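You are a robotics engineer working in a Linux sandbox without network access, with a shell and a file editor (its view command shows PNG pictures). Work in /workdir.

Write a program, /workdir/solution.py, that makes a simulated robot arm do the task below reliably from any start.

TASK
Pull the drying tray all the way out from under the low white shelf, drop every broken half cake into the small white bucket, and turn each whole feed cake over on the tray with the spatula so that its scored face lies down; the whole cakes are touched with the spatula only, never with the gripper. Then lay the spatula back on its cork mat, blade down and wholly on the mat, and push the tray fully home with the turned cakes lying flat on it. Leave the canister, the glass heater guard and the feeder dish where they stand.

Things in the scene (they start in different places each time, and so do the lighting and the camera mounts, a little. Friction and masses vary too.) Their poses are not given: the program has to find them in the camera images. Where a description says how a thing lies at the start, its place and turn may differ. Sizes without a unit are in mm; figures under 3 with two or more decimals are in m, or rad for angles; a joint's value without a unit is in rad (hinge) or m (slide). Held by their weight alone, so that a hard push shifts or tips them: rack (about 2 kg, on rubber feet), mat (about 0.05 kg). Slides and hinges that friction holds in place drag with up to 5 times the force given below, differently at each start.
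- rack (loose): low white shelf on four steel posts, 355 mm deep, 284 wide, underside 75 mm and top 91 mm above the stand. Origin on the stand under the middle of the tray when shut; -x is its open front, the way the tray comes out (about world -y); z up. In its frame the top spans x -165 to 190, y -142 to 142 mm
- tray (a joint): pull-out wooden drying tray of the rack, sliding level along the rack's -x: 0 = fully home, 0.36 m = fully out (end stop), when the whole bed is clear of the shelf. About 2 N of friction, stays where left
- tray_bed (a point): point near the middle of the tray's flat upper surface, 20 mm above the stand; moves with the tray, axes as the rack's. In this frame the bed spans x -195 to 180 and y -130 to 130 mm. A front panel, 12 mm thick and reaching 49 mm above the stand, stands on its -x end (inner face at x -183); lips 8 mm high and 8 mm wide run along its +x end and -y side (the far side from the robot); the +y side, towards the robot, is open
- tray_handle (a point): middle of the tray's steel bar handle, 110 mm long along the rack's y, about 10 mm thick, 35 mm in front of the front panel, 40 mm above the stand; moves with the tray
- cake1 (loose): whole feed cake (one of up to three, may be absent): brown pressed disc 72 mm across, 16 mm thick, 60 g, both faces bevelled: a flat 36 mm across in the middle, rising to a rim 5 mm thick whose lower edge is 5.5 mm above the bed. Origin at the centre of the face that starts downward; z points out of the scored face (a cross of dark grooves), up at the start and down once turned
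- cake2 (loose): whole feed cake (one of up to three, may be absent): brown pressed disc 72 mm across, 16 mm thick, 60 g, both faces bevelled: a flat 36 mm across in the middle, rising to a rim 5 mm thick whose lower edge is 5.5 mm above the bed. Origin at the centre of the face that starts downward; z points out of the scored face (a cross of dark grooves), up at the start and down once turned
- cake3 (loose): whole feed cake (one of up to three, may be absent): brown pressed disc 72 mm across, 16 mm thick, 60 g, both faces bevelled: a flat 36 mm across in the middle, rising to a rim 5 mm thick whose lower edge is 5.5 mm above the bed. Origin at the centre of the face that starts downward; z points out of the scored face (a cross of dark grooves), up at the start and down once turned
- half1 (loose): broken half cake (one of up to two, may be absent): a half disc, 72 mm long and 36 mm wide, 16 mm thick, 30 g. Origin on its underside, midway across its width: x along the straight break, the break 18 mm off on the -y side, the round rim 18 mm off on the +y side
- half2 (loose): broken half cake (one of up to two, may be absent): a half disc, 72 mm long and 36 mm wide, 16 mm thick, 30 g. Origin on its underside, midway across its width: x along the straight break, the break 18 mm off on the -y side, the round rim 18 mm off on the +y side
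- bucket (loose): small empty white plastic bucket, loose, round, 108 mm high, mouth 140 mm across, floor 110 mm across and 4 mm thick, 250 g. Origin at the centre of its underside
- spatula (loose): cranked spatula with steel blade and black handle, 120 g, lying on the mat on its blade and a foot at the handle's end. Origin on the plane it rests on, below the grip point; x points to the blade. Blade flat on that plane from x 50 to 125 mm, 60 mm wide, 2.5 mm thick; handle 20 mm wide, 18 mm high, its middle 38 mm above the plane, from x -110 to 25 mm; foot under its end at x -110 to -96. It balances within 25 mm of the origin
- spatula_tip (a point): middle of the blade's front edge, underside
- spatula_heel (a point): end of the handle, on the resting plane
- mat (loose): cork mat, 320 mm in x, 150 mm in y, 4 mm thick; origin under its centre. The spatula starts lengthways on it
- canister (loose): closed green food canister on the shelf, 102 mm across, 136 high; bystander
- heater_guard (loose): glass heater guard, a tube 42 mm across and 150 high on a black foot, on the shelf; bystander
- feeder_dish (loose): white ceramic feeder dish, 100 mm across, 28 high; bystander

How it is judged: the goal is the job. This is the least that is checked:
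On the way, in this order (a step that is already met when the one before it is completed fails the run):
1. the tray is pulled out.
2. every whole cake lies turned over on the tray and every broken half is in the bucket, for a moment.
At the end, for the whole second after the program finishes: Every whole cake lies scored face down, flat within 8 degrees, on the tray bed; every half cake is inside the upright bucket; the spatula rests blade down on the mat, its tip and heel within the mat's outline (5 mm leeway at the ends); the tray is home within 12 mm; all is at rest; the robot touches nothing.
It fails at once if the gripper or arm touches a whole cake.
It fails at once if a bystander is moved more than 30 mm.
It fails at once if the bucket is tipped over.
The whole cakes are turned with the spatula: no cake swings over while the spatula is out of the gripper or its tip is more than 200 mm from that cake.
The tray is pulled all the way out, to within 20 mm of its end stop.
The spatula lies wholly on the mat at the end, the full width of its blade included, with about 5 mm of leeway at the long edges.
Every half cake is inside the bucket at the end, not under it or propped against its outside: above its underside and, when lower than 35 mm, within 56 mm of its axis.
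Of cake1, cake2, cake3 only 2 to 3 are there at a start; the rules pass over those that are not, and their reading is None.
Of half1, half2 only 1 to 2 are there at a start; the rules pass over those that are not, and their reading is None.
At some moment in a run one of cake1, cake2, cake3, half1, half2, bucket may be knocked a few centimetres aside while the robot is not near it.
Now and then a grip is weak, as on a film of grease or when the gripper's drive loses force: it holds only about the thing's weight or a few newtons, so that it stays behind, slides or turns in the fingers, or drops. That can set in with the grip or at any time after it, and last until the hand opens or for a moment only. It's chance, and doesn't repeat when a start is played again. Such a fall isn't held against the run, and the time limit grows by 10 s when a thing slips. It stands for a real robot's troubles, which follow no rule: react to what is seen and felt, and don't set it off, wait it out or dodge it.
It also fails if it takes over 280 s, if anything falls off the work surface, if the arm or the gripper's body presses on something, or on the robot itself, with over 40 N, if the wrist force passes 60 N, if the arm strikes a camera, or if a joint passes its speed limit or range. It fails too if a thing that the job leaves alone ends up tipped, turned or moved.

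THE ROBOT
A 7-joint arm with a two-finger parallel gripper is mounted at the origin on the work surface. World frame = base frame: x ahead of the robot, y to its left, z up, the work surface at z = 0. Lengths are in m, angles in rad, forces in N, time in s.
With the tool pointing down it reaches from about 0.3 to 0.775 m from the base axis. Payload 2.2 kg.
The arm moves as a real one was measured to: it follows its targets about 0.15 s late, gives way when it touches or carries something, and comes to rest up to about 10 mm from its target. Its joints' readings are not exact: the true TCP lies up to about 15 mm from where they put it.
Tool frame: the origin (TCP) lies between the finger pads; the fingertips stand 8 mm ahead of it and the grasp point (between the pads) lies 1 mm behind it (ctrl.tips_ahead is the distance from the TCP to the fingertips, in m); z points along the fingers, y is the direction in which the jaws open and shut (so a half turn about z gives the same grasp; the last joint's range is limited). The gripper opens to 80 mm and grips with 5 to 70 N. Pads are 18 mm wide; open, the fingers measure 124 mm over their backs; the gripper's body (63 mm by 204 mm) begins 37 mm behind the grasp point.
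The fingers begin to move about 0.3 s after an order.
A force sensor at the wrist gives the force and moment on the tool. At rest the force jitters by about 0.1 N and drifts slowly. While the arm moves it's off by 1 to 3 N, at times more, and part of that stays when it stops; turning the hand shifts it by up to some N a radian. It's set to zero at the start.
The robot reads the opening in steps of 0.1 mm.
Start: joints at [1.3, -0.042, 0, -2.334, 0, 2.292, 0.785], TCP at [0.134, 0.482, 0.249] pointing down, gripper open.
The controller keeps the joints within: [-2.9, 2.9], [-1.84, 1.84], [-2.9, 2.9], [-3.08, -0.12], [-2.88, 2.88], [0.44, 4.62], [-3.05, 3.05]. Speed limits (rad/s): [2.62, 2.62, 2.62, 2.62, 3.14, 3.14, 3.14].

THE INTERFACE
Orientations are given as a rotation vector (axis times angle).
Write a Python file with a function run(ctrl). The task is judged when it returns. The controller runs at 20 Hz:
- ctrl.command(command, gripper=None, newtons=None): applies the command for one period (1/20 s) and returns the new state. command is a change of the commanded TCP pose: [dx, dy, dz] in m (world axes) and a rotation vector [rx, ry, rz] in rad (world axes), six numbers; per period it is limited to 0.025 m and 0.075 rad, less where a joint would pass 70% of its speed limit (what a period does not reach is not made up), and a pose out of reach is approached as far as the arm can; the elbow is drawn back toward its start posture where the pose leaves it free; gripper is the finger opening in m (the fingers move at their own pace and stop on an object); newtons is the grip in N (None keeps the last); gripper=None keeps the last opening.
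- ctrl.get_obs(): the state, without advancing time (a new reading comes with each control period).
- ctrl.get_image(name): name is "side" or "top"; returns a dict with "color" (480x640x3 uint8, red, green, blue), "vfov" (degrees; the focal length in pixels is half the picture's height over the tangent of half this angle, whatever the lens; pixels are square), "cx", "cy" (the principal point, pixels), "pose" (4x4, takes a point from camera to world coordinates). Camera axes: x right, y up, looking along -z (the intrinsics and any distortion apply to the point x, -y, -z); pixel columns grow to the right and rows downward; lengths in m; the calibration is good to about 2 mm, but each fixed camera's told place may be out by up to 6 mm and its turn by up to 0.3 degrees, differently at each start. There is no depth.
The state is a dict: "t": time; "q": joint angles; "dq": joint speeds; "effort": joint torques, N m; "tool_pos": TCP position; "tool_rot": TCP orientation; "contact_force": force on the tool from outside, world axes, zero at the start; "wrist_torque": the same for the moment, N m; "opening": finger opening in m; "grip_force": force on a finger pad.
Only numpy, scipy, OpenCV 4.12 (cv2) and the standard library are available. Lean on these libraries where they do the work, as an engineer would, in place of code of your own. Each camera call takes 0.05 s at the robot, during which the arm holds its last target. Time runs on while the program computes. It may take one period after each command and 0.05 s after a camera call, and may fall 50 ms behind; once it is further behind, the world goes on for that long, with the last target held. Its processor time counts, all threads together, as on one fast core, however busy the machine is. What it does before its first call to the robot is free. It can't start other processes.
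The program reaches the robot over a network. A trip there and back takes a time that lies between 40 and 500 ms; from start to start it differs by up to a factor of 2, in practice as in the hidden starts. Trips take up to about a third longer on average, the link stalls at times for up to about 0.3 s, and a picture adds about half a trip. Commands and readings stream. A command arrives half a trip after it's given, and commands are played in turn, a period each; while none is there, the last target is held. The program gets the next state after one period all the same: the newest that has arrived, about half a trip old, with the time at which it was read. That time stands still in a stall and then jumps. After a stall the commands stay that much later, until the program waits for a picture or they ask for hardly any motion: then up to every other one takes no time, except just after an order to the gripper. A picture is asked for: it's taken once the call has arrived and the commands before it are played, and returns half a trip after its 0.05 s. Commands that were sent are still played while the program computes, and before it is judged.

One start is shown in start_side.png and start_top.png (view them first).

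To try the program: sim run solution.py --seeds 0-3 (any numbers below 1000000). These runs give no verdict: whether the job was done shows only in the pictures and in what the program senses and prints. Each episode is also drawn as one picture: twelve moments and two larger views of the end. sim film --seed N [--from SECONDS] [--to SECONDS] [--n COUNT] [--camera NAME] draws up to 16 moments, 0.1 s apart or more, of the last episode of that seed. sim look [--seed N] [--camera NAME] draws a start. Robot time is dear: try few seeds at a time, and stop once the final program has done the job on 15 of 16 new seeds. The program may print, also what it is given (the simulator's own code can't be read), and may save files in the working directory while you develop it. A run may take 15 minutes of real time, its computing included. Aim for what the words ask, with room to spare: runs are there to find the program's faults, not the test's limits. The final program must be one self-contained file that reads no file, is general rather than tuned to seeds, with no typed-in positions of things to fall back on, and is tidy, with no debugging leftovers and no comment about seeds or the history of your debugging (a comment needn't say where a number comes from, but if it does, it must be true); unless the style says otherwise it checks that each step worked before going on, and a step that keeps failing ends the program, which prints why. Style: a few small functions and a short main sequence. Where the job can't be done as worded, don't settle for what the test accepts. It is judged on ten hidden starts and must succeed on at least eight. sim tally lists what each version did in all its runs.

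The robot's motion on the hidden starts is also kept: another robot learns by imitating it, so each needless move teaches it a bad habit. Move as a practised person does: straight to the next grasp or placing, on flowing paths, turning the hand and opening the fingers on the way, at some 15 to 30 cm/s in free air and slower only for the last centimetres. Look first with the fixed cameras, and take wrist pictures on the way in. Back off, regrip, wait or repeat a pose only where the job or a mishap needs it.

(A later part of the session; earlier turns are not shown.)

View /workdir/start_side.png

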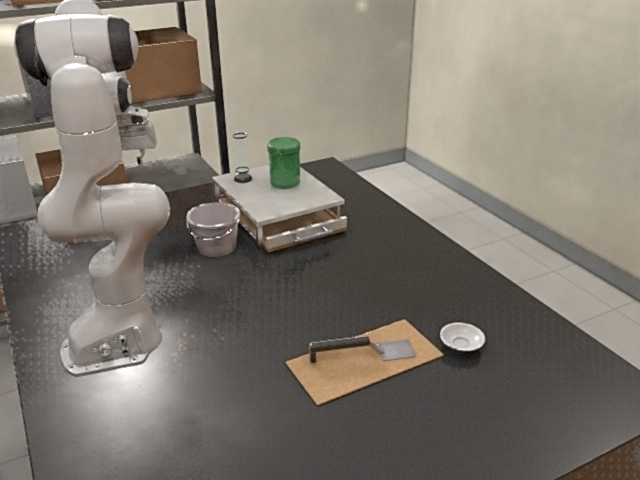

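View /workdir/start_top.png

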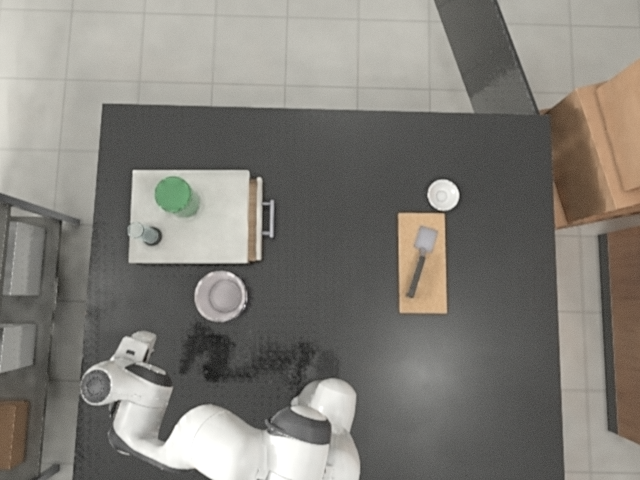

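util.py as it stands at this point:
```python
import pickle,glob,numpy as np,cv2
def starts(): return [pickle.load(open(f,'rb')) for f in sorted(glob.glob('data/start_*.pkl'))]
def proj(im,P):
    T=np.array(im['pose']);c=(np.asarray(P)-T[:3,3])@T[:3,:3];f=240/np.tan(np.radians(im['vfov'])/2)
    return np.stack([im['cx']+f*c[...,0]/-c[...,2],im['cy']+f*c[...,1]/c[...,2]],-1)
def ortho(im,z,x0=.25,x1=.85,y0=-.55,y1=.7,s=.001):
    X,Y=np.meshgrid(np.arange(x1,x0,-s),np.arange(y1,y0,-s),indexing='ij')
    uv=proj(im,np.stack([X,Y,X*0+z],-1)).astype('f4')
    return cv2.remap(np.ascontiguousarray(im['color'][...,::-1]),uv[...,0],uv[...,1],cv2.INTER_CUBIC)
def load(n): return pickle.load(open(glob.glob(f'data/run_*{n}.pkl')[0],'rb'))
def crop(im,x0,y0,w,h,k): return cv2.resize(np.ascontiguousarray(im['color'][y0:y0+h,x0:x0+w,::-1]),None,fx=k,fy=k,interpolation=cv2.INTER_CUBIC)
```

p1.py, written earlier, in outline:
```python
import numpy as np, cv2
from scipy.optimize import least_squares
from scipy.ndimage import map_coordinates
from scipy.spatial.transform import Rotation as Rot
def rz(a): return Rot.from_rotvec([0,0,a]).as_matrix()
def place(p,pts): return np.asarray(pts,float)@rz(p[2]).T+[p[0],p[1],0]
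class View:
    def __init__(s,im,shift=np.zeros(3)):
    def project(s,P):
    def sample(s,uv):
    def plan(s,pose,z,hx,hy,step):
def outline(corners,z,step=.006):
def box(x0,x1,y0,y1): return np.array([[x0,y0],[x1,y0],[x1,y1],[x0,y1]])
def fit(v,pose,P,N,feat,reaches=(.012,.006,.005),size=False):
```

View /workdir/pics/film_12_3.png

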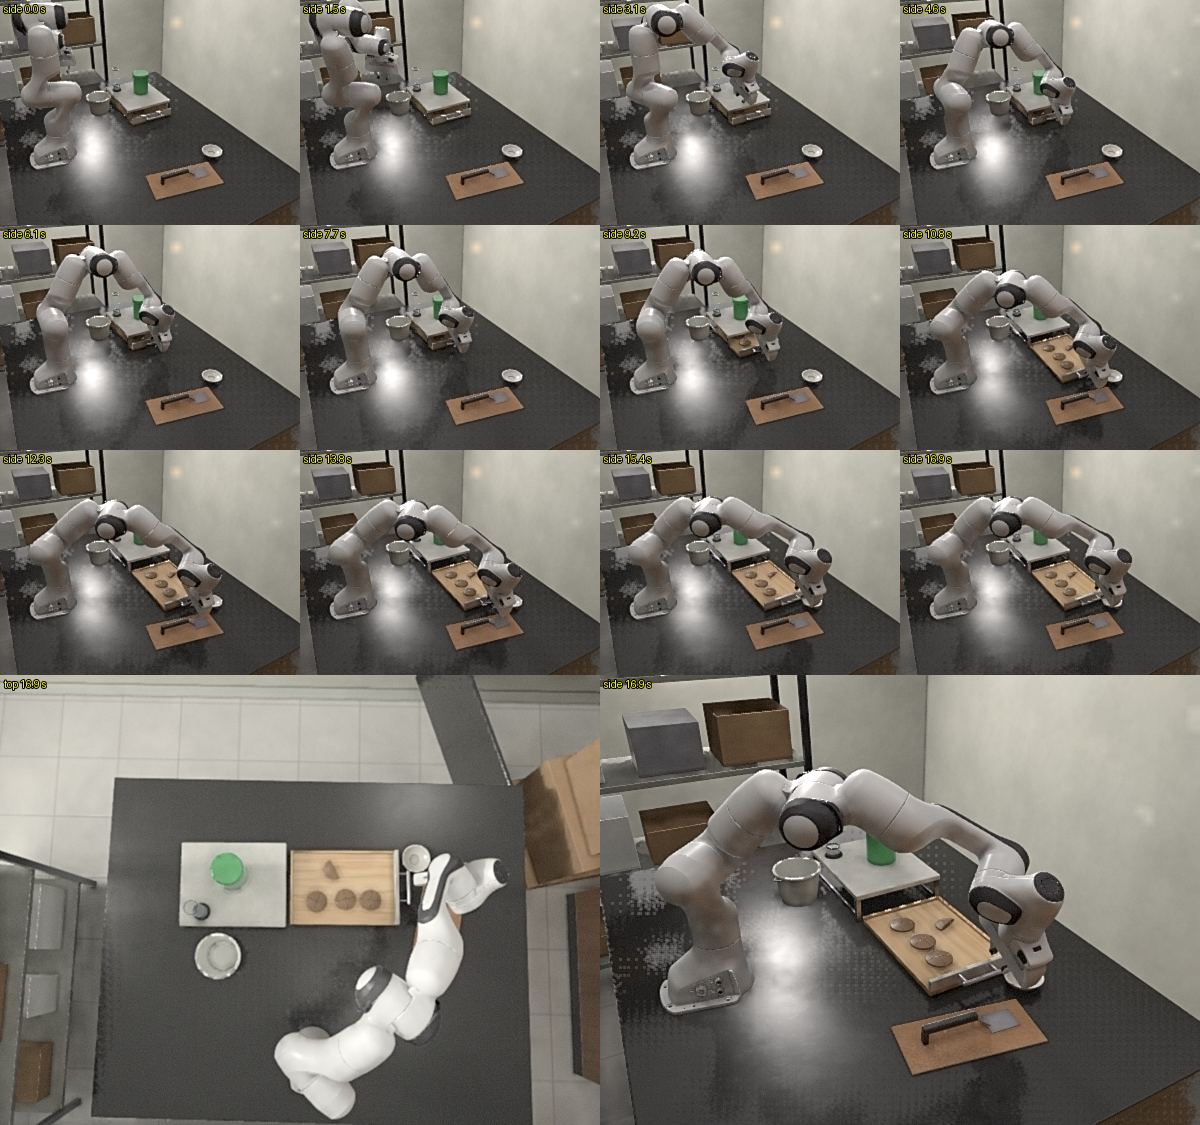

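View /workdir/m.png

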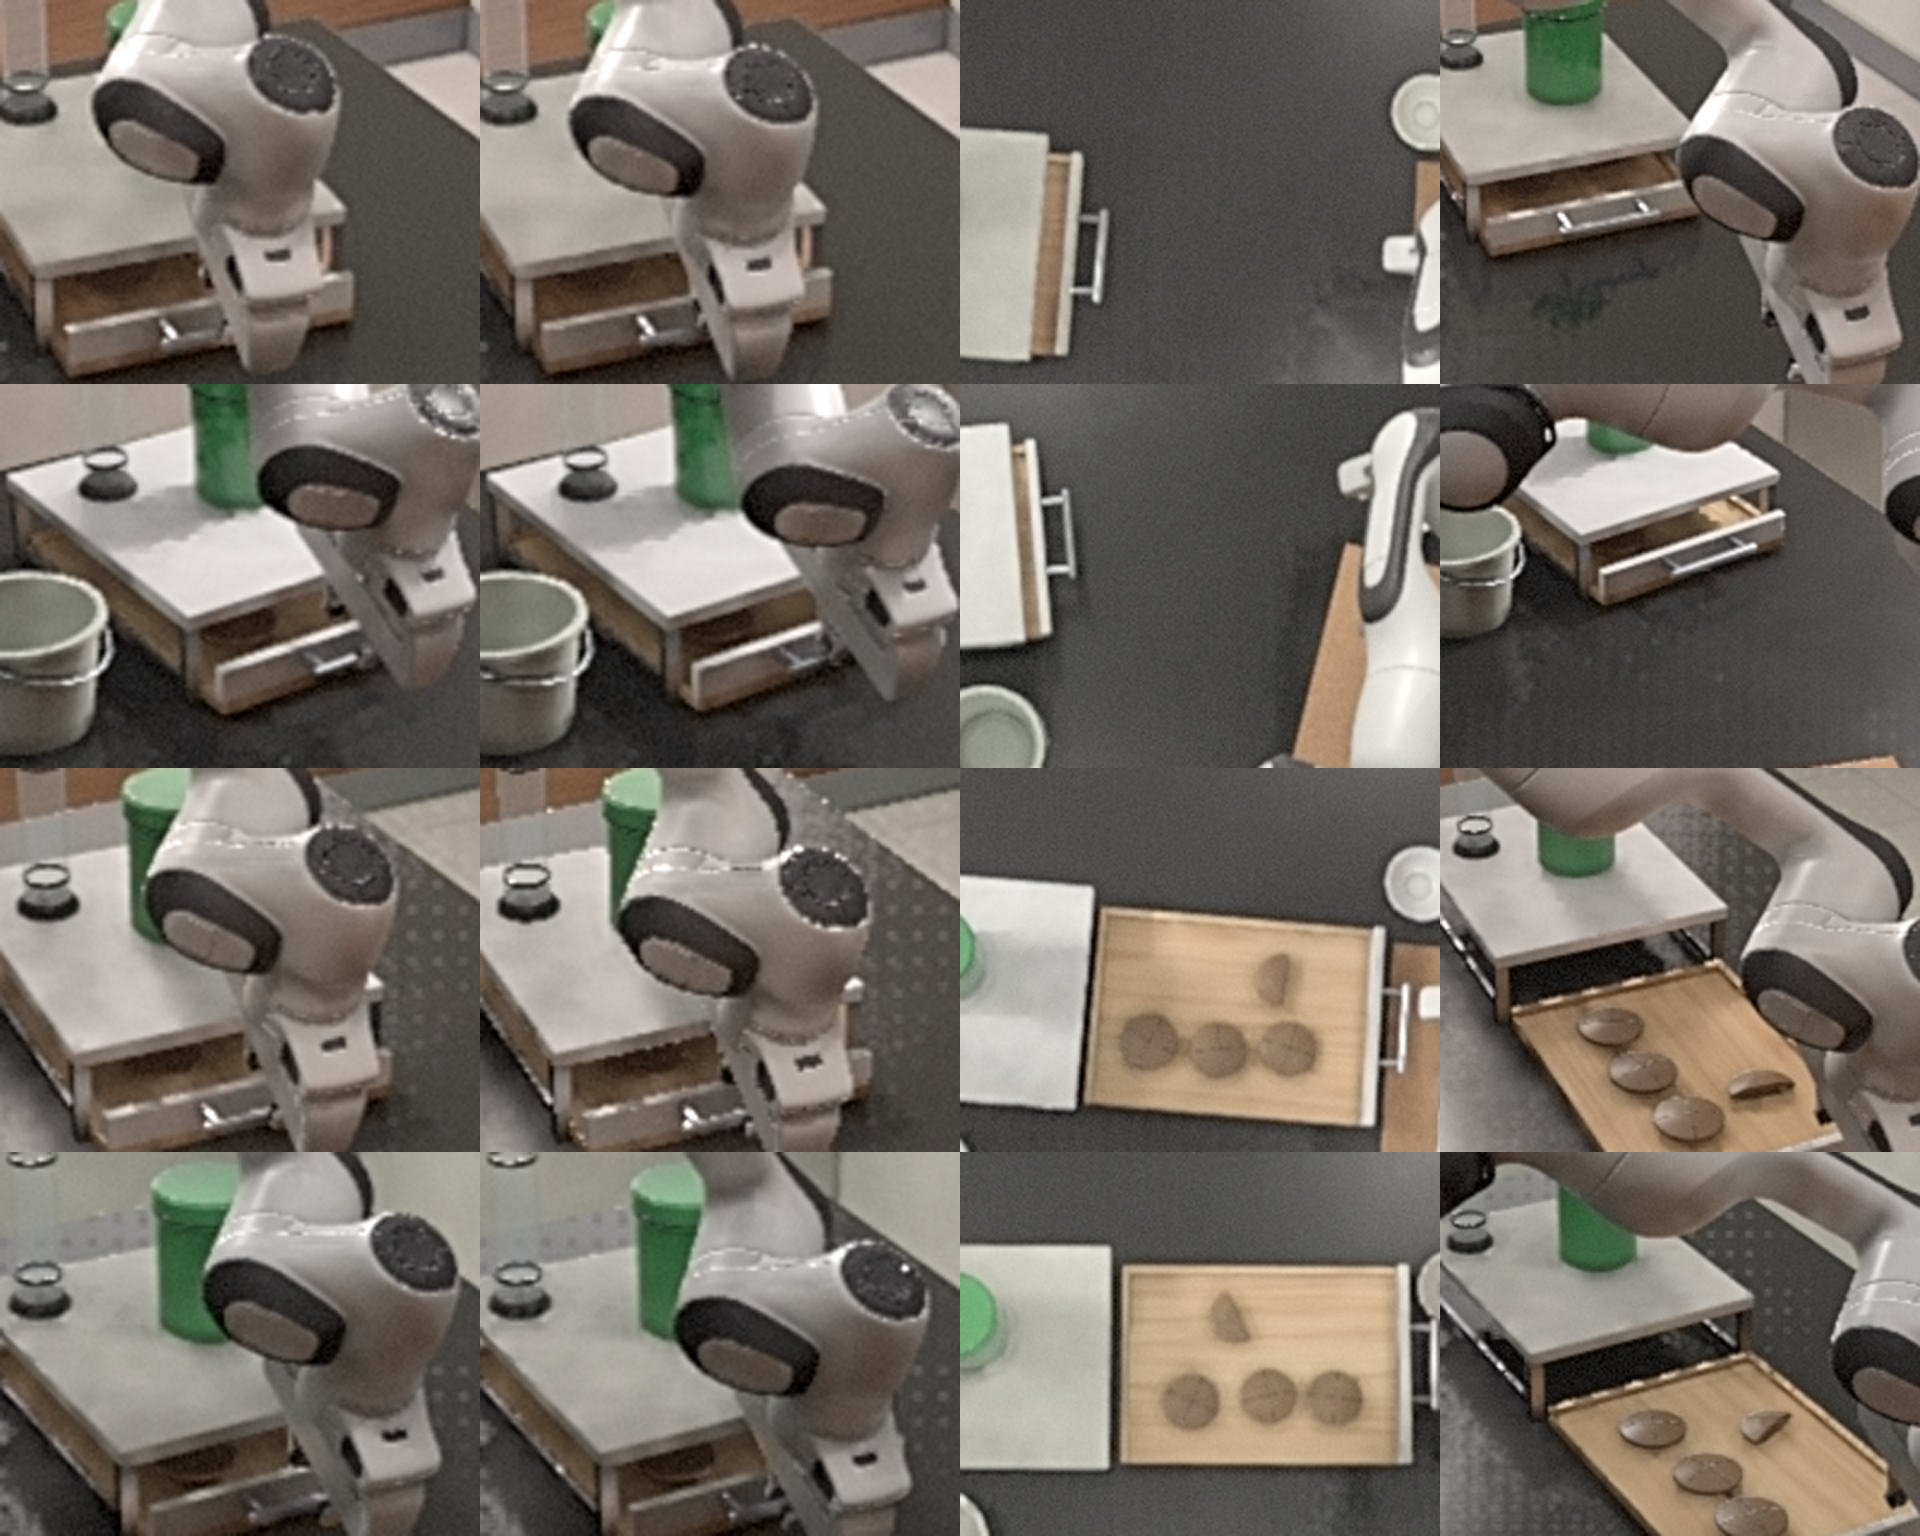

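```bash
cd /workdir; cat >> util.py <<'E'
np.set_printoptions(precision=3,suppress=True,linewidth=180)
def cmdpos(st,p0=np.array([0.13352,0.48096,0.24858])): return p0+np.cumsum([s[0][:3] for s in st],0)
E
python3 -c "
from util import *
for n in ['113447','670301','095430','278603']:
  st,ims=load(n);C=cmdpos(st);print(n)
  for i in range(ims[3][1]-2,ims[5][1],2):
    o=st[i][2];print(i,round(o['t'],2),(C[i]*1e3).round(1),(o['tool_pos']*1e3).round(1),o['contact_force'].round(1),o['wrist_torque'].round(2),round(o['opening'],4),round(o['grip_force'],1))
"
```

```text
113447
78 4.28 [514.1  80.6  71.7] [510.2  81.6  70.9] [ 0.9 -0.9  0.3] [-0.65 -0.   -0.02] 0.044 0.0
80 4.72 [514.1  80.6  71.7] [511.5  82.6  69.7] [ 0.5 -0.8  0.1] [-0.66  0.02 -0.01] 0.044 0.0
82 4.82 [514.1  80.8  71.3] [511.6  82.6  69.8] [ 0.6 -0.8 -0.1] [-0.67  0.02 -0.01] 0.044 0.0
84 4.92 [514.2  81.4  70. ] [511.7  82.9  69.7] [ 0.8 -0.7  0.2] [-0.67  0.01 -0.03] 0.044 0.0
86 5.01 [514.3  82.5  67.7] [511.8  83.2  69.5] [ 0.8 -0.9 -0.1] [-0.67  0.02 -0.02] 0.044 0.0
88 5.12 [514.4  83.7  65.1] [512.   83.7  69.2] [ 0.3 -0.8 -0.1] [-0.67  0.02 -0.02] 0.044 0.0
90 5.22 [514.5  84.9  62.5] [512.2  84.6  69. ] [ 0.9 -1.3  0.1] [-0.68  0.02 -0.02] 0.044 0.0
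92 5.3 [514.6  86.1  59.8] [512.3  85.7  68.7] [ 1. -1.  0.] [-0.67  0.01 -0.02] 0.044 0.0
94 5.42 [514.7  87.4  57.2] [512.   87.3  66.7] [ 0.7 -0.6  1.1] [-0.59 -0.04 -0.02] 0.044 1.0
96 5.52 [514.7  88.   55.9] [512.2  87.4  66.2] [-4.7 -3.7 11.9] [-0.35  1.04  0.37] 0.044 5.2
98 5.61 [514.7  88.   55.9] [512.2  87.4  66.1] [-5.7 -4.3 14.8] [-0.3   1.3   0.47] 0.044 6.7
100 5.72 [514.7  88.   55.9] [512.2  87.3  66. ] [-7.  -5.1 17.5] [-0.2   1.57  0.57] 0.044 7.9
102 5.82 [514.7  88.   55.9] [512.2  87.3  66. ] [-6.9 -5.  17.5] [-0.2   1.56  0.57] 0.044 7.9
104 5.91 [514.7  88.   55.9] [512.2  87.2  66. ] [-7.  -5.  17.3] [-0.21  1.56  0.57] 0.044 7.9
106 6.02 [514.7  88.   55.9] [512.1  87.2  66. ] [-7.1 -4.9 17.4] [-0.21  1.55  0.56] 0.044 7.9
108 6.12 [514.7  88.   55.9] [512.1  87.1  66. ] [-7.  -5.  17.2] [-0.22  1.56  0.56] 0.044 7.9
110 6.22 [514.7  88.   55.9] [511.9  86.1  65.6] [-4.4 -7.4 10.7] [-1.04  1.03  0.33] 0.0412 5.7
112 6.32 [514.7  88.   55.9] [511.5  82.6  63.8] [-3.5 -9.3  7.1] [-1.78  0.72  0.21] 0.0324 5.0
114 6.4 [514.7  88.   55.9] [511.1  79.2  62.1] [ -2.9 -10.4   4.4] [-2.2   0.69  0.2 ] 0.0242 4.7
116 6.52 [514.7  88.   55.9] [510.9  76.3  59.8] [ -2.4 -11.    3.4] [-2.28  0.49  0.12] 0.0126 4.3
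118 6.61 [514.7  88.   55.9] [511.1  76.5  59.4] [ 0.1 -7.6  3.3] [-1.63  0.06 -0.03] 0.0036 2.6
120 6.71 [514.7  88.   55.9] [511.1  82.   60. ] [ -3.3 -11.5  12.7] [-2.23  0.93  0.2 ] 0.0005 11.5
670301
84 4.61 [652.1 126.2  71.7] [647.4 126.7  72.2] [-0.5 -0.2 -0.3] [-0.66 -0.07 -0.01] 0.044 0.0
86 5.08 [652.1 126.2  71.7] [647.9 127.   72.1] [-0.7 -0.1 -0.2] [-0.65 -0.06  0.  ] 0.044 0.0
88 5.16 [652.1 126.4  71.3] [647.9 127.1  72.1] [-0.6 -0.3 -0.3] [-0.66 -0.05  0.  ] 0.044 0.0
90 5.28 [652.1 127.   70. ] [647.9 127.4  72.1] [-0.4 -0.1 -0.1] [-0.66 -0.06  0.  ] 0.044 0.0
92 5.38 [652.  128.1  67.7] [648.  127.8  72.1] [-0.8 -0.2 -0.5] [-0.65 -0.05 -0.01] 0.044 0.0
94 5.48 [651.9 129.3  65.1] [648.1 128.2  72.2] [-0.7  0.  -0.1] [-0.65 -0.07 -0.01] 0.044 0.0
96 5.58 [651.8 130.5  62.5] [648.1 128.8  71.6] [-0.2 -0.2  0.1] [-0.64 -0.07 -0.01] 0.044 0.0
98 5.68 [651.8 131.7  59.8] [647.7 129.9  69.1] [-0.6  0.  -0.5] [-0.66 -0.06 -0.01] 0.044 0.0
100 5.78 [651.7 133.   57.2] [647.6 130.8  66.8] [-3.4 -2.7  6.3] [-0.75  0.51  0.21] 0.044 3.2
102 5.88 [651.7 133.   57.2] [647.7 130.7  66.7] [-2.5 -2.5  5.3] [-0.72  0.36  0.15] 0.044 2.4
104 5.98 [651.7 133.   57.2] [647.7 130.7  66.5] [-3.4 -3.4  7.1] [-0.73  0.52  0.21] 0.044 3.2
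106 6.08 [651.7 133.   57.2] [647.7 130.7  66.5] [-3.1 -3.4  7.1] [-0.75  0.53  0.22] 0.044 3.1
108 6.18 [651.7 133.   57.2] [647.8 130.7  66.5] [-3.2 -3.3  7. ] [-0.74  0.52  0.22] 0.044 3.1
110 6.28 [651.7 133.   57.2] [647.8 130.7  66.5] [-3.2 -3.2  6.8] [-0.74  0.52  0.21] 0.044 3.1
112 6.38 [651.7 133.   57.2] [647.8 130.7  66.4] [-3.3 -3.2  6.9] [-0.75  0.52  0.21] 0.044 3.1
114 6.48 [651.7 133.   57.2] [647.8 130.7  66.4] [-3.2 -4.   6.3] [-0.98  0.53  0.23] 0.0439 3.4
116 6.58 [651.7 133.   57.2] [647.9 128.3  65.1] [-2.7 -5.4  5. ] [-1.37  0.32  0.17] 0.0371 3.4
118 6.67 [651.7 133.   57.2] [648.  126.4  63.4] [-2.1 -6.1  3.6] [-1.49  0.21  0.16] 0.0291 3.1
120 6.78 [651.7 133.   57.2] [648.  125.4  61.1] [-1.6 -5.6  0.8] [-1.65  0.05  0.11] 0.0175 2.5
122 6.88 [651.7 133.   57.2] [648.3 121.6  59.1] [ -1.2 -10.2  -0.5] [-2.69  0.12  0.18] 0.0076 3.8
124 6.97 [651.7 133.   57.2] [648.7 120.1  59. ] [-2.9 -9.2  5.3] [-1.97  0.34  0.27] 0.0013 4.5
126 7.08 [651.7 133.   57.2] [649.2 121.9  59.9] [-1.2 -7.7  4.8] [-1.71  0.09  0.11] 0.0004 3.5
095430
82 4.58 [539.7  28.3  71.7] [536.1  29.9  71. ] [-0.1  0.1  0.3] [-0.65  0.01 -0.01] 0.044 0.0
84 5.15 [539.7  28.3  71.7] [537.4  30.5  69.8] [-0.3 -0.4 -0.1] [-0.65  0.03 -0.01] 0.044 0.0
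86 5.25 [539.7  28.5  71.3] [537.4  30.7  69.8] [-0.2 -0.1  0. ] [-0.65  0.03 -0.01] 0.044 0.0
88 5.34 [539.7  29.1  70. ] [537.5  30.8  69.7] [-0.3 -0.3 -0. ] [-0.65  0.03 -0.01] 0.044 0.0
90 5.45 [539.8  30.2  67.7] [537.7  31.1  69.5] [-0.3 -0.4 -0. ] [-0.65  0.03 -0.  ] 0.044 0.0
92 5.54 [539.9  31.4  65.1] [537.9  31.5  69.2] [-0.8 -0.2  0.1] [-0.66  0.03  0.  ] 0.044 0.0
94 5.64 [540.   32.6  62.5] [538.2  32.4  69. ] [-0.2  0.  -0.1] [-0.68  0.03 -0.  ] 0.044 0.0
96 5.75 [540.   33.9  59.8] [538.4  33.7  68.4] [ 0.1 -0.6  0.3] [-0.65  0.03 -0.  ] 0.044 0.0
98 5.85 [540.1  35.1  57.2] [538.1  35.1  66.4] [-0.6 -0.8  0.3] [-0.64  0.03  0.  ] 0.044 0.0
100 5.95 [540.2  36.3  54.5] [537.9  36.1  63.5] [-1.2 -2.1  2.2] [-0.87  0.14  0.03] 0.044 1.4
102 6.04 [540.3  37.5  51.9] [537.9  35.9  61.4] [-0.4 -0.8  0.7] [-0.83  0.02 -0.01] 0.044 0.4
104 6.16 [540.4  38.8  49.2] [537.3  37.4  58. ] [-0.1 -0.7  0.1] [-0.79  0.04 -0.01] 0.044 0.3
106 6.25 [540.5  40.   46.6] [536.8  38.8  55.2] [-0.3 -1.5  0.1] [-0.78  0.03 -0.  ] 0.044 0.3
108 6.34 [540.5  41.2  44. ] [536.5  40.1  52.6] [-0.2 -0.3 -0.1] [-0.76  0.02  0.01] 0.044 0.2
110 6.44 [540.6  41.8  42.8] [536.5  40.3  51.8] [-2.4 -2.4  5.8] [-0.39  0.4   0.24] 0.044 3.0
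112 6.56 [540.6  41.8  42.8] [536.6  40.4  51.6] [-3.8 -4.2  7.3] [-0.49  0.67  0.41] 0.044 3.8
114 6.65 [540.6  41.8  42.8] [536.6  40.3  51.6] [-4.  -4.1  6.7] [-0.49  0.66  0.4 ] 0.044 3.6
116 6.74 [540.6  41.8  42.8] [536.7  40.4  51.5] [-3.8 -4.   7. ] [-0.5   0.66  0.39] 0.044 3.5
118 6.85 [540.6  41.8  42.8] [536.7  40.3  51.5] [-3.8 -4.2  7.1] [-0.52  0.66  0.4 ] 0.044 3.5
120 6.96 [540.6  41.8  42.8] [536.7  40.3  51.5] [-3.7 -3.9  7. ] [-0.53  0.65  0.39] 0.044 3.5
122 7.05 [540.6  41.8  42.8] [536.7  40.3  51.5] [-3.8 -4.1  6.9] [-0.52  0.64  0.4 ] 0.044 3.5
124 7.15 [540.6  41.8  42.8] [536.7  40.   51.5] [-2.2 -4.6  5.9] [0.11 0.35 0.29] 0.042 38.0
126 7.23 [540.6  41.8  42.8] [536.7  39.8  51.4] [-2.8 -5.8  6.1] [-0.03  0.34  0.28] 0.0416 39.3
128 7.34 [540.6  41.8  42.8] [536.7  39.6  51.4] [-3.1 -4.9  5.8] [-0.03  0.34  0.29] 0.0414 37.5
130 7.45 [540.6  41.8  42.8] [536.7  39.6  51.4] [-3.3 -5.2  6.1] [-0.08  0.45  0.33] 0.0414 37.3
132 7.55 [540.6  41.8  42.8] [536.7  39.6  51.4] [-3.6 -5.2  6.4] [-0.09  0.51  0.37] 0.0414 37.3
134 7.65 [540.6  41.8  42.8] [536.7  39.6  51.4] [-3.8 -5.3  6.4] [-0.07  0.51  0.35] 0.0414 37.2
278603
84 4.56 [553.4  19.1  71.7] [549.8  20.8  71.2] [-0.2 -0.2 -0.3] [-0.65 -0.03  0.  ] 0.044 0.0
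86 5.01 [553.4  19.1  71.7] [550.9  21.1  69.9] [-0.2 -0.3 -0.3] [-0.66 -0.02 -0.  ] 0.044 0.0
88 5.11 [553.4  19.3  71.3] [551.   21.3  70. ] [-0.1 -0.5 -0.2] [-0.66 -0.02 -0.01] 0.044 0.0
90 5.21 [553.4  20.   70. ] [551.2  21.6  69.9] [-0.4 -0.4 -0.4] [-0.66 -0.01 -0.  ] 0.044 0.0
92 5.3 [553.4  21.   67.7] [551.4  21.9  69.7] [-0.  -0.1 -0.6] [-0.66 -0.02 -0.01] 0.044 0.0
94 5.41 [553.4  22.2  65.1] [551.6  22.4  69.5] [-0.  -0.2 -0.2] [-0.66 -0.01  0.  ] 0.044 0.0
96 5.5 [553.4  23.4  62.5] [551.9  23.1  69.3] [-0.1 -0.5 -0.4] [-0.67 -0.03 -0.01] 0.044 0.0
98 5.61 [553.3  24.7  59.8] [551.9  24.3  68.5] [ 0.2 -0.4  0.1] [-0.66 -0.02 -0.01] 0.044 0.0
100 5.71 [553.3  25.9  57.2] [551.4  25.7  66.3] [-0.4  0.3  0.8] [-0.65 -0.01 -0.  ] 0.044 0.0
102 5.81 [553.3  27.1  54.5] [551.1  27.   63.3] [-0.1 -0.3 -0.2] [-0.66 -0.01  0.  ] 0.044 0.0
104 5.9 [553.3  28.4  51.9] [550.8  28.1  60.5] [-0.8  0.1 -0.3] [-0.67 -0.02  0.  ] 0.044 0.0
106 6.01 [553.3  29.6  49.2] [550.5  29.4  57.5] [-0.6 -0.3 -0.7] [-0.67 -0.01 -0.  ] 0.044 0.0
108 6.11 [553.3  30.8  46.6] [550.3  30.6  55. ] [ 0.1 -0.4  0.3] [-0.66 -0.01  0.  ] 0.044 0.0
110 6.21 [553.2  32.1  44. ] [550.1  31.8  52.5] [-0.3 -0.7  0.2] [-0.66 -0.02  0.  ] 0.044 0.0
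112 6.31 [553.2  33.1  41.7] [549.9  32.9  50. ] [-0.4  0.1 -0.2] [-0.66 -0.02  0.  ] 0.044 0.0
114 6.41 [553.2  33.7  40.4] [549.6  34.1  47.4] [ 0.4 -0.6  1.9] [-0.5   0.01  0.01] 0.044 1.7
116 6.5 [553.2  33.9  40. ] [549.7  34.2  47.2] [-1.6 -1.5  3.6] [-0.42  0.26  0.18] 0.044 2.0
118 6.6 [553.2  33.9  40. ] [549.8  34.2  47.1] [-2.1 -2.2  4.9] [-0.43  0.36  0.26] 0.044 2.6
120 6.69 [553.2  33.9  40. ] [549.8  34.2  47. ] [-2.3 -2.   4.5] [-0.44  0.4   0.28] 0.044 2.5
122 6.8 [553.2  33.9  40. ] [549.8  34.2  46.9] [-2.5 -2.5  4.7] [-0.44  0.44  0.32] 0.044 2.6
124 6.91 [553.2  33.9  40. ] [549.9  34.2  46.9] [-2.4 -2.4  4.8] [-0.44  0.43  0.31] 0.044 2.6
126 7.01 [553.2  33.9  40. ] [549.9  34.2  46.9] [-2.4 -2.4  4.5] [-0.45  0.42  0.31] 0.044 2.6
128 7.09 [553.2  33.9  40. ] [549.9  34.2  46.9] [-2.3 -2.4  4.7] [-0.46  0.43  0.31] 0.044 2.6
130 7.2 [553.2  33.9  40. ] [549.9  34.1  46.9] [-2.4 -2.3  4.6] [-0.45  0.42  0.3 ] 0.044 2.6
132 7.3 [553.2  33.9  40. ] [549.9  34.8  47.1] [-2.3 -0.3  7.4] [0.37 0.43 0.3 ] 0.0418 3.4
134 7.41 [553.2  33.9  40. ] [550.3  38.5  48.4] [-4.6  0.9 12.8] [1.2  0.86 0.57] 0.0324 5.8
136 7.51 [553.2  33.9  40. ] [550.7  37.7  47.5] [ 0.8 -0.6 -0.3] [-0.7  -0.03 -0.  ] 0.0226 0.0
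138 7.61 [553.2  33.9  40. ] [550.2  34.3  43.6] [-0.3 -3.1  0.2] [-1.22 -0.05 -0.  ] 0.0126 1.2
140 7.7 [553.2  33.9  40. ] [550.2  33.5  43. ] [-1.7 -2.3  1. ] [-0.95  0.26  0.19] 0.01 40.0
142 7.81 [553.2  33.9  40. ] [550.2  33.4  43. ] [-1.3 -2.4  0.5] [-0.96  0.13  0.12] 0.01 40.0
```

```bash
cd /workdir; python3 -c "
from util import *
from p1 import *
r=[]
for d in starts():
  t=View(d['top']);P,N=outline(box(-.165,.19,-.142,.142),.091)
  p=fit(t,find_rack(t),P,N,lambda c:c[...,2])[0][:3]
  im,_=t.plan((*place(p,[-.21,0,0])[:2],p[2]),.04,.07,.15,.0005)
  im=np.ascontiguousarray(np.clip(im,0,255).astype('u1')[...,::-1])
  for x in(-.23,-.195,-.183):cv2.line(im,(int((x+.28)/.0005),0),(int((x+.28)/.0005),260),(0,0,255))
  r.append(im[:600,:280])
cv2.imwrite('m.png',np.vstack([np.hstack(r[:4]),np.hstack(r[4:])]))"
```

View /workdir/m.png

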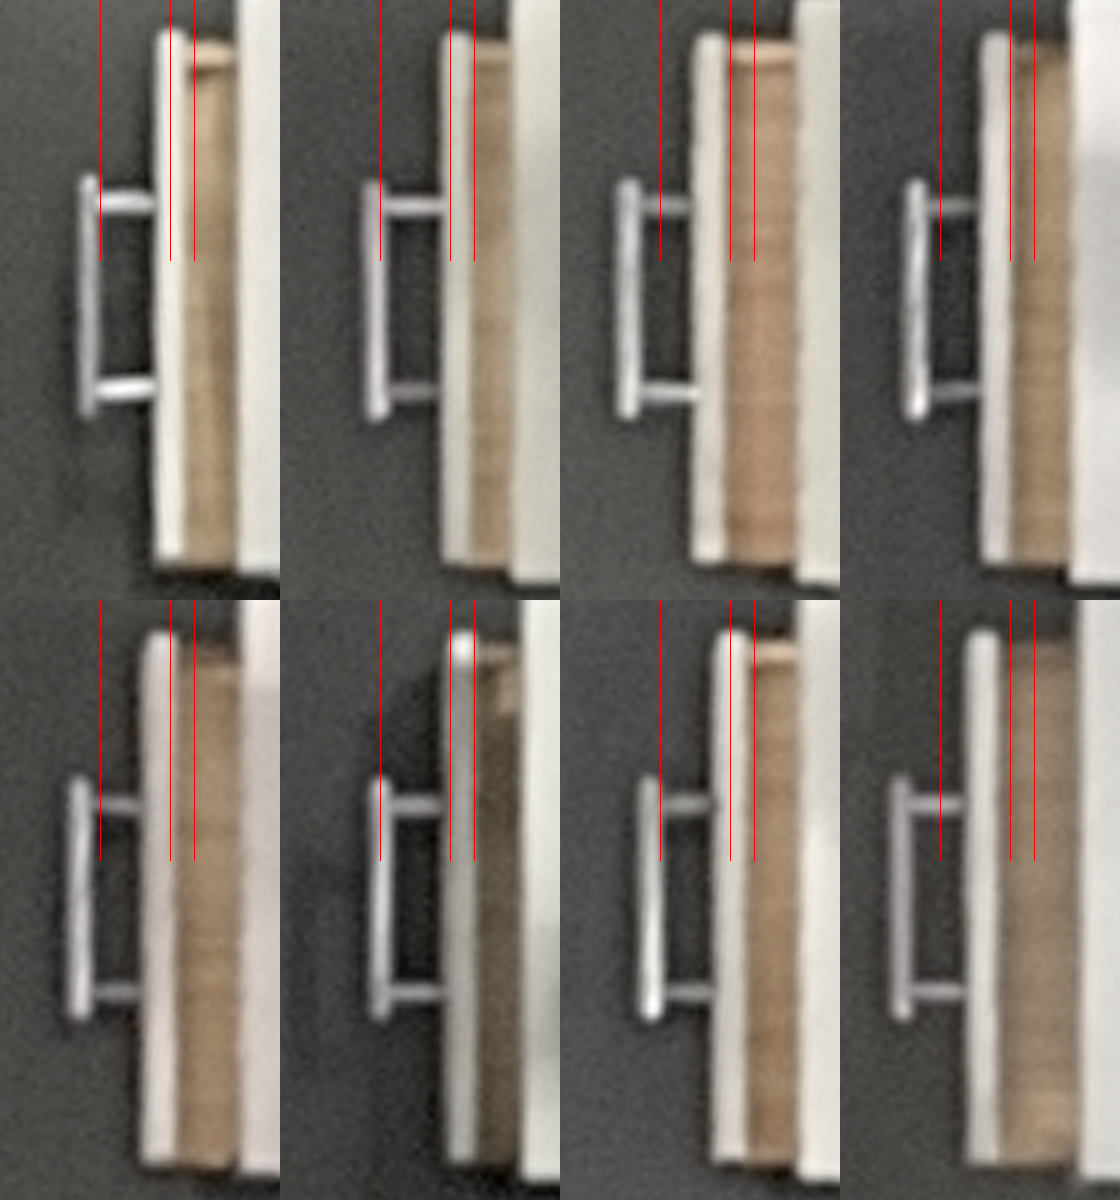

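```bash
cd /workdir; python3 -c "
from util import *
from p1 import *
rows=[]
for n in ['113447','670301','095430','278603']:
  st,ims=load(n);r=[]
  for name,i,o,im in ims:
    v=View(im);R=Rot.from_rotvec(o['tool_rot']).as_matrix()
    X,Y=np.meshgrid(np.arange(-.06,.06,.0005),np.arange(-.06,.06,.0005))
    P=o['tool_pos']+np.stack([X,Y,X*0-.29],-1)@R.T
    a=np.ascontiguousarray(np.clip(v.sample(v.project(P)),0,255).astype('u1')[...,::-1]);cv2.circle(a,(120,120),2,(0,0,255),-1);r.append(a)
  rows.append(np.hstack(r))
cv2.imwrite('m.png',np.vstack(rows))"
```

View /workdir/m.png

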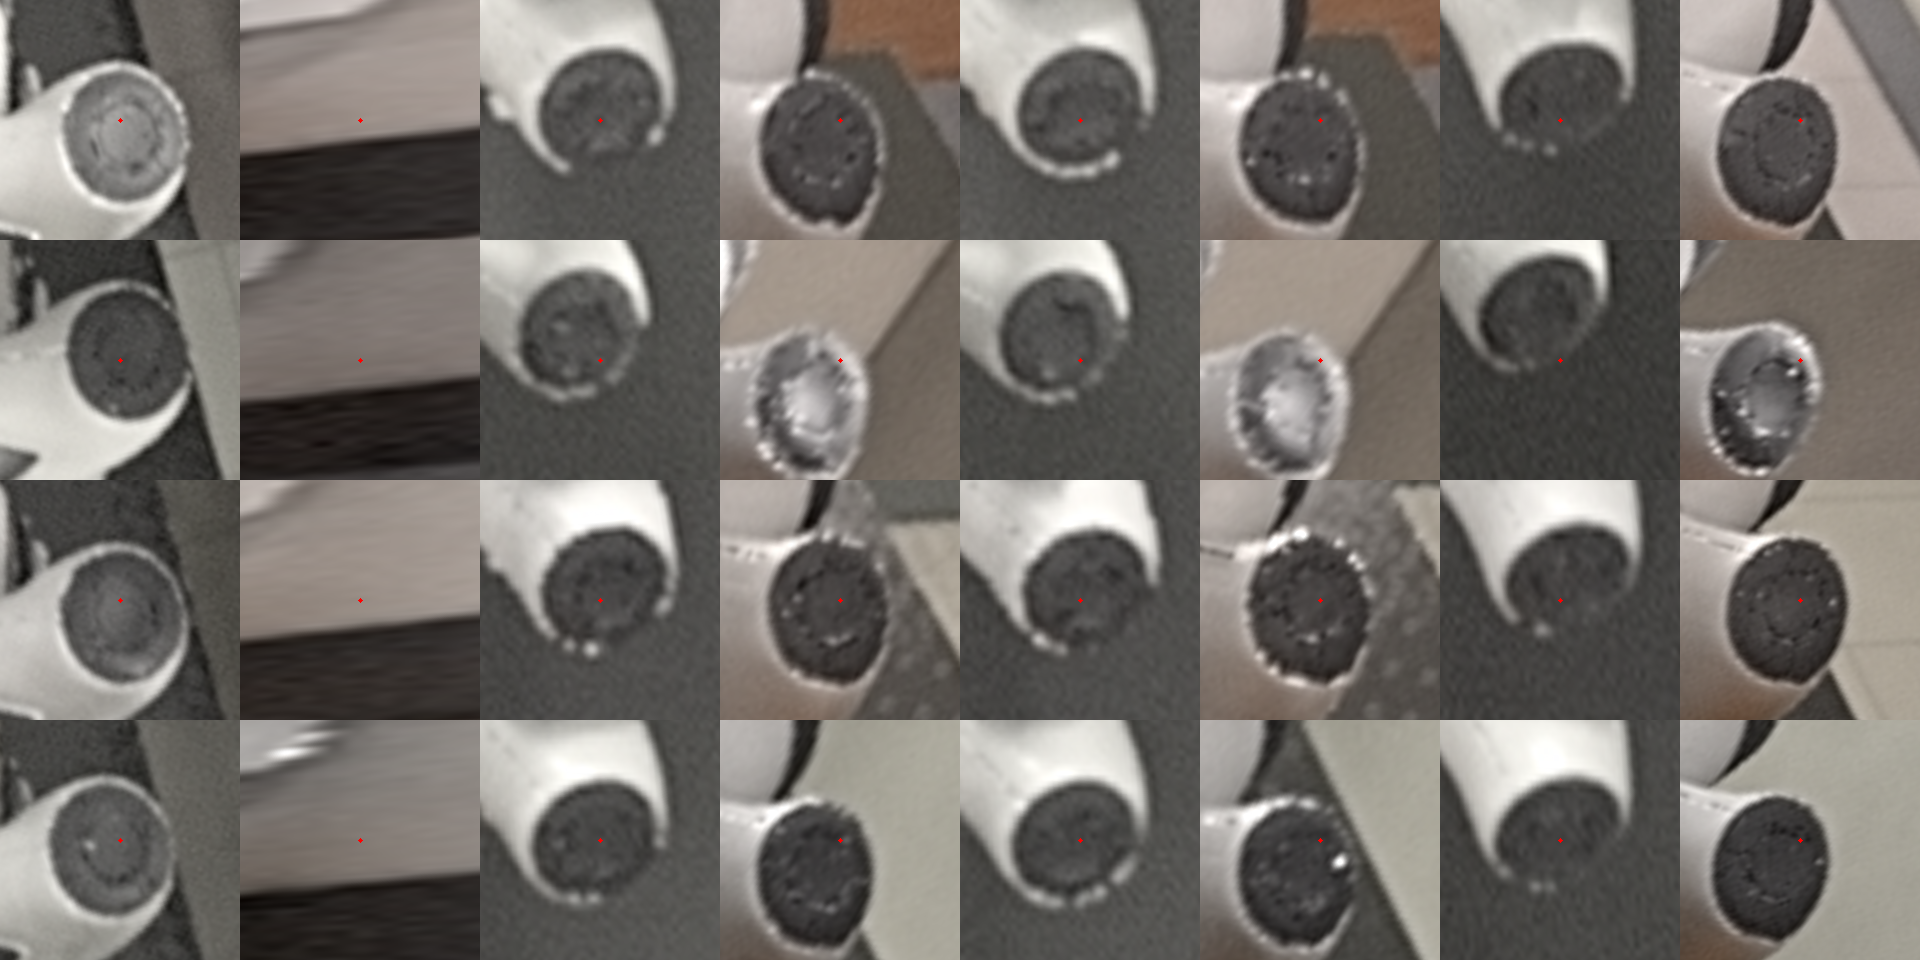

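```bash
cd /workdir; cat > capcal.py <<'E'
from util import *
from p1 import *
import sys
def link6(o): return Rot.from_rotvec(o['tool_rot']).as_matrix()@rz(-(o['q'][6]-np.pi/4))
A=np.linspace(0,2*np.pi,48,endpoint=False)
def cap(o,g,off,grow=0):
    c=np.c_[np.cos(A),np.sin(A),0*A]*(g[5]+grow)
    return o['tool_pos']+off+(Rot.from_rotvec([g[3],g[4],0]).apply(c)+g[:3])@link6(o).T
def edges(v,o,g,off,reach):
    uv=v.project(cap(o,g,off));t=np.roll(uv,-1,0)-np.roll(uv,1,0);n=t[:,::-1]*[1,-1];n/=np.linalg.norm(n,axis=1)[:,None]
    n*=np.sign(np.sum(n*(uv-uv.mean(0))))
    d=np.arange(-reach,reach,.2);p=v.sample(uv[:,None]+d[:,None]*n[:,None]).mean(-1)
    G=np.gradient(cv2.GaussianBlur(p,(0,0),2,sigmaY=.01),axis=1);k=G.argmax(1);w=G.max(1);ok=w>.4*np.percentile(w,80)
    return uv+d[k,None]*n,n,ok
if __name__=='__main__':
  obs=[]
  for d in starts(): obs.append((View(d['top']),d['obs'],round(d['top']['pose'][0][3],5)))
  for f in sorted(glob.glob('data/run_*.pkl')):
    st,ims=pickle.load(open(f,'rb'))
    for name,i,o,im in ims:
        if name=='top' and i>0 and np.abs(o['dq']).max()<.2: obs.append((View(im),o,round(im['pose'][0][3],5)))
  g=np.array([0,0,-.29,0,0,.032]);offs=np.zeros((len(obs),2));keys=sorted({k for *_,k in obs});ki=np.array([keys.index(k) for *_,k in obs])
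  for reach in(6,5,4,3,2.5,2.5):
    E=[edges(v,o,g,np.r_[f,0],reach) for (v,o,k),f in zip(obs,offs)]
    def res(x):
        g=x[:6];F=x[6:].reshape(-1,2)
        r=[np.sum((v.project(cap(o,g,np.r_[f,0]))-e)*n,1)[ok] for (v,o,k),f,(e,n,ok) in zip(obs,F,E)]
        M=np.array([F[ki==j].mean(0) for j in range(len(keys))])
        return np.concatenate(r+[M.ravel()/.006*.3,(F-M[ki]).ravel()/.002*.3])
    s=least_squares(res,np.r_[g,offs.ravel()],loss='soft_l1',f_scale=.3,x_scale=.01);g=s.x[:6];offs=s.x[6:].reshape(-1,2);print(g.round(4),np.median(abs(s.fun)))
  for j in np.argsort(ki,kind='stable'):print(ki[j],obs[j][1]['tool_pos'],(offs[j]*1e3).round(1))
E
python3 capcal.py
```

```text
[-0.003  0.002 -0.285  0.028 -0.207  0.032] 0.16551850991562672
[-0.003  0.003 -0.285  0.027 -0.215  0.033] 0.12380254557890413
[-0.003  0.003 -0.285  0.026 -0.214  0.033] 0.1503582290527486
[-0.003  0.003 -0.285  0.026 -0.214  0.033] 0.17444072933450788
[-0.003  0.003 -0.285  0.027 -0.215  0.033] 0.10755863645176991
[-0.003  0.003 -0.285  0.027 -0.214  0.033] 0.10680265359990736
0 [0.134 0.481 0.249] [-2.6 -2.7]
1 [0.134 0.481 0.249] [-4.3  9.4]
1 [0.648 0.127 0.072] [-5.7 12. ]
1 [0.65  0.124 0.061] [-5.5 11.6]
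1 [ 0.682 -0.277  0.147] [-4.4 15.7]
2 [0.134 0.481 0.249] [-0.6  1. ]
3 [0.134 0.481 0.249] [2.  1.9]
4 [0.134 0.481 0.249] [5.9 3.4]
4 [0.537 0.031 0.07 ] [7.2 3.7]
4 [0.537 0.04  0.051] [7.4 3.1]
4 [ 0.516 -0.369  0.132] [9.2 4.2]
5 [0.134 0.481 0.249] [5.7 4.3]
5 [0.511 0.083 0.07 ] [5.1 3.2]
5 [0.513 0.083 0.061] [4.6 3.6]
5 [ 0.484 -0.322  0.145] [5.7 5.1]
6 [0.134 0.481 0.249] [ 0.7 -1.6]
6 [0.551 0.022 0.07 ] [ 1.5 -1.4]
6 [0.55  0.033 0.043] [ 1.2 -1.5]
6 [ 0.561 -0.377  0.129] [ 3.6 -0.4]
7 [0.134 0.481 0.249] [-3.4 -2. ]
```

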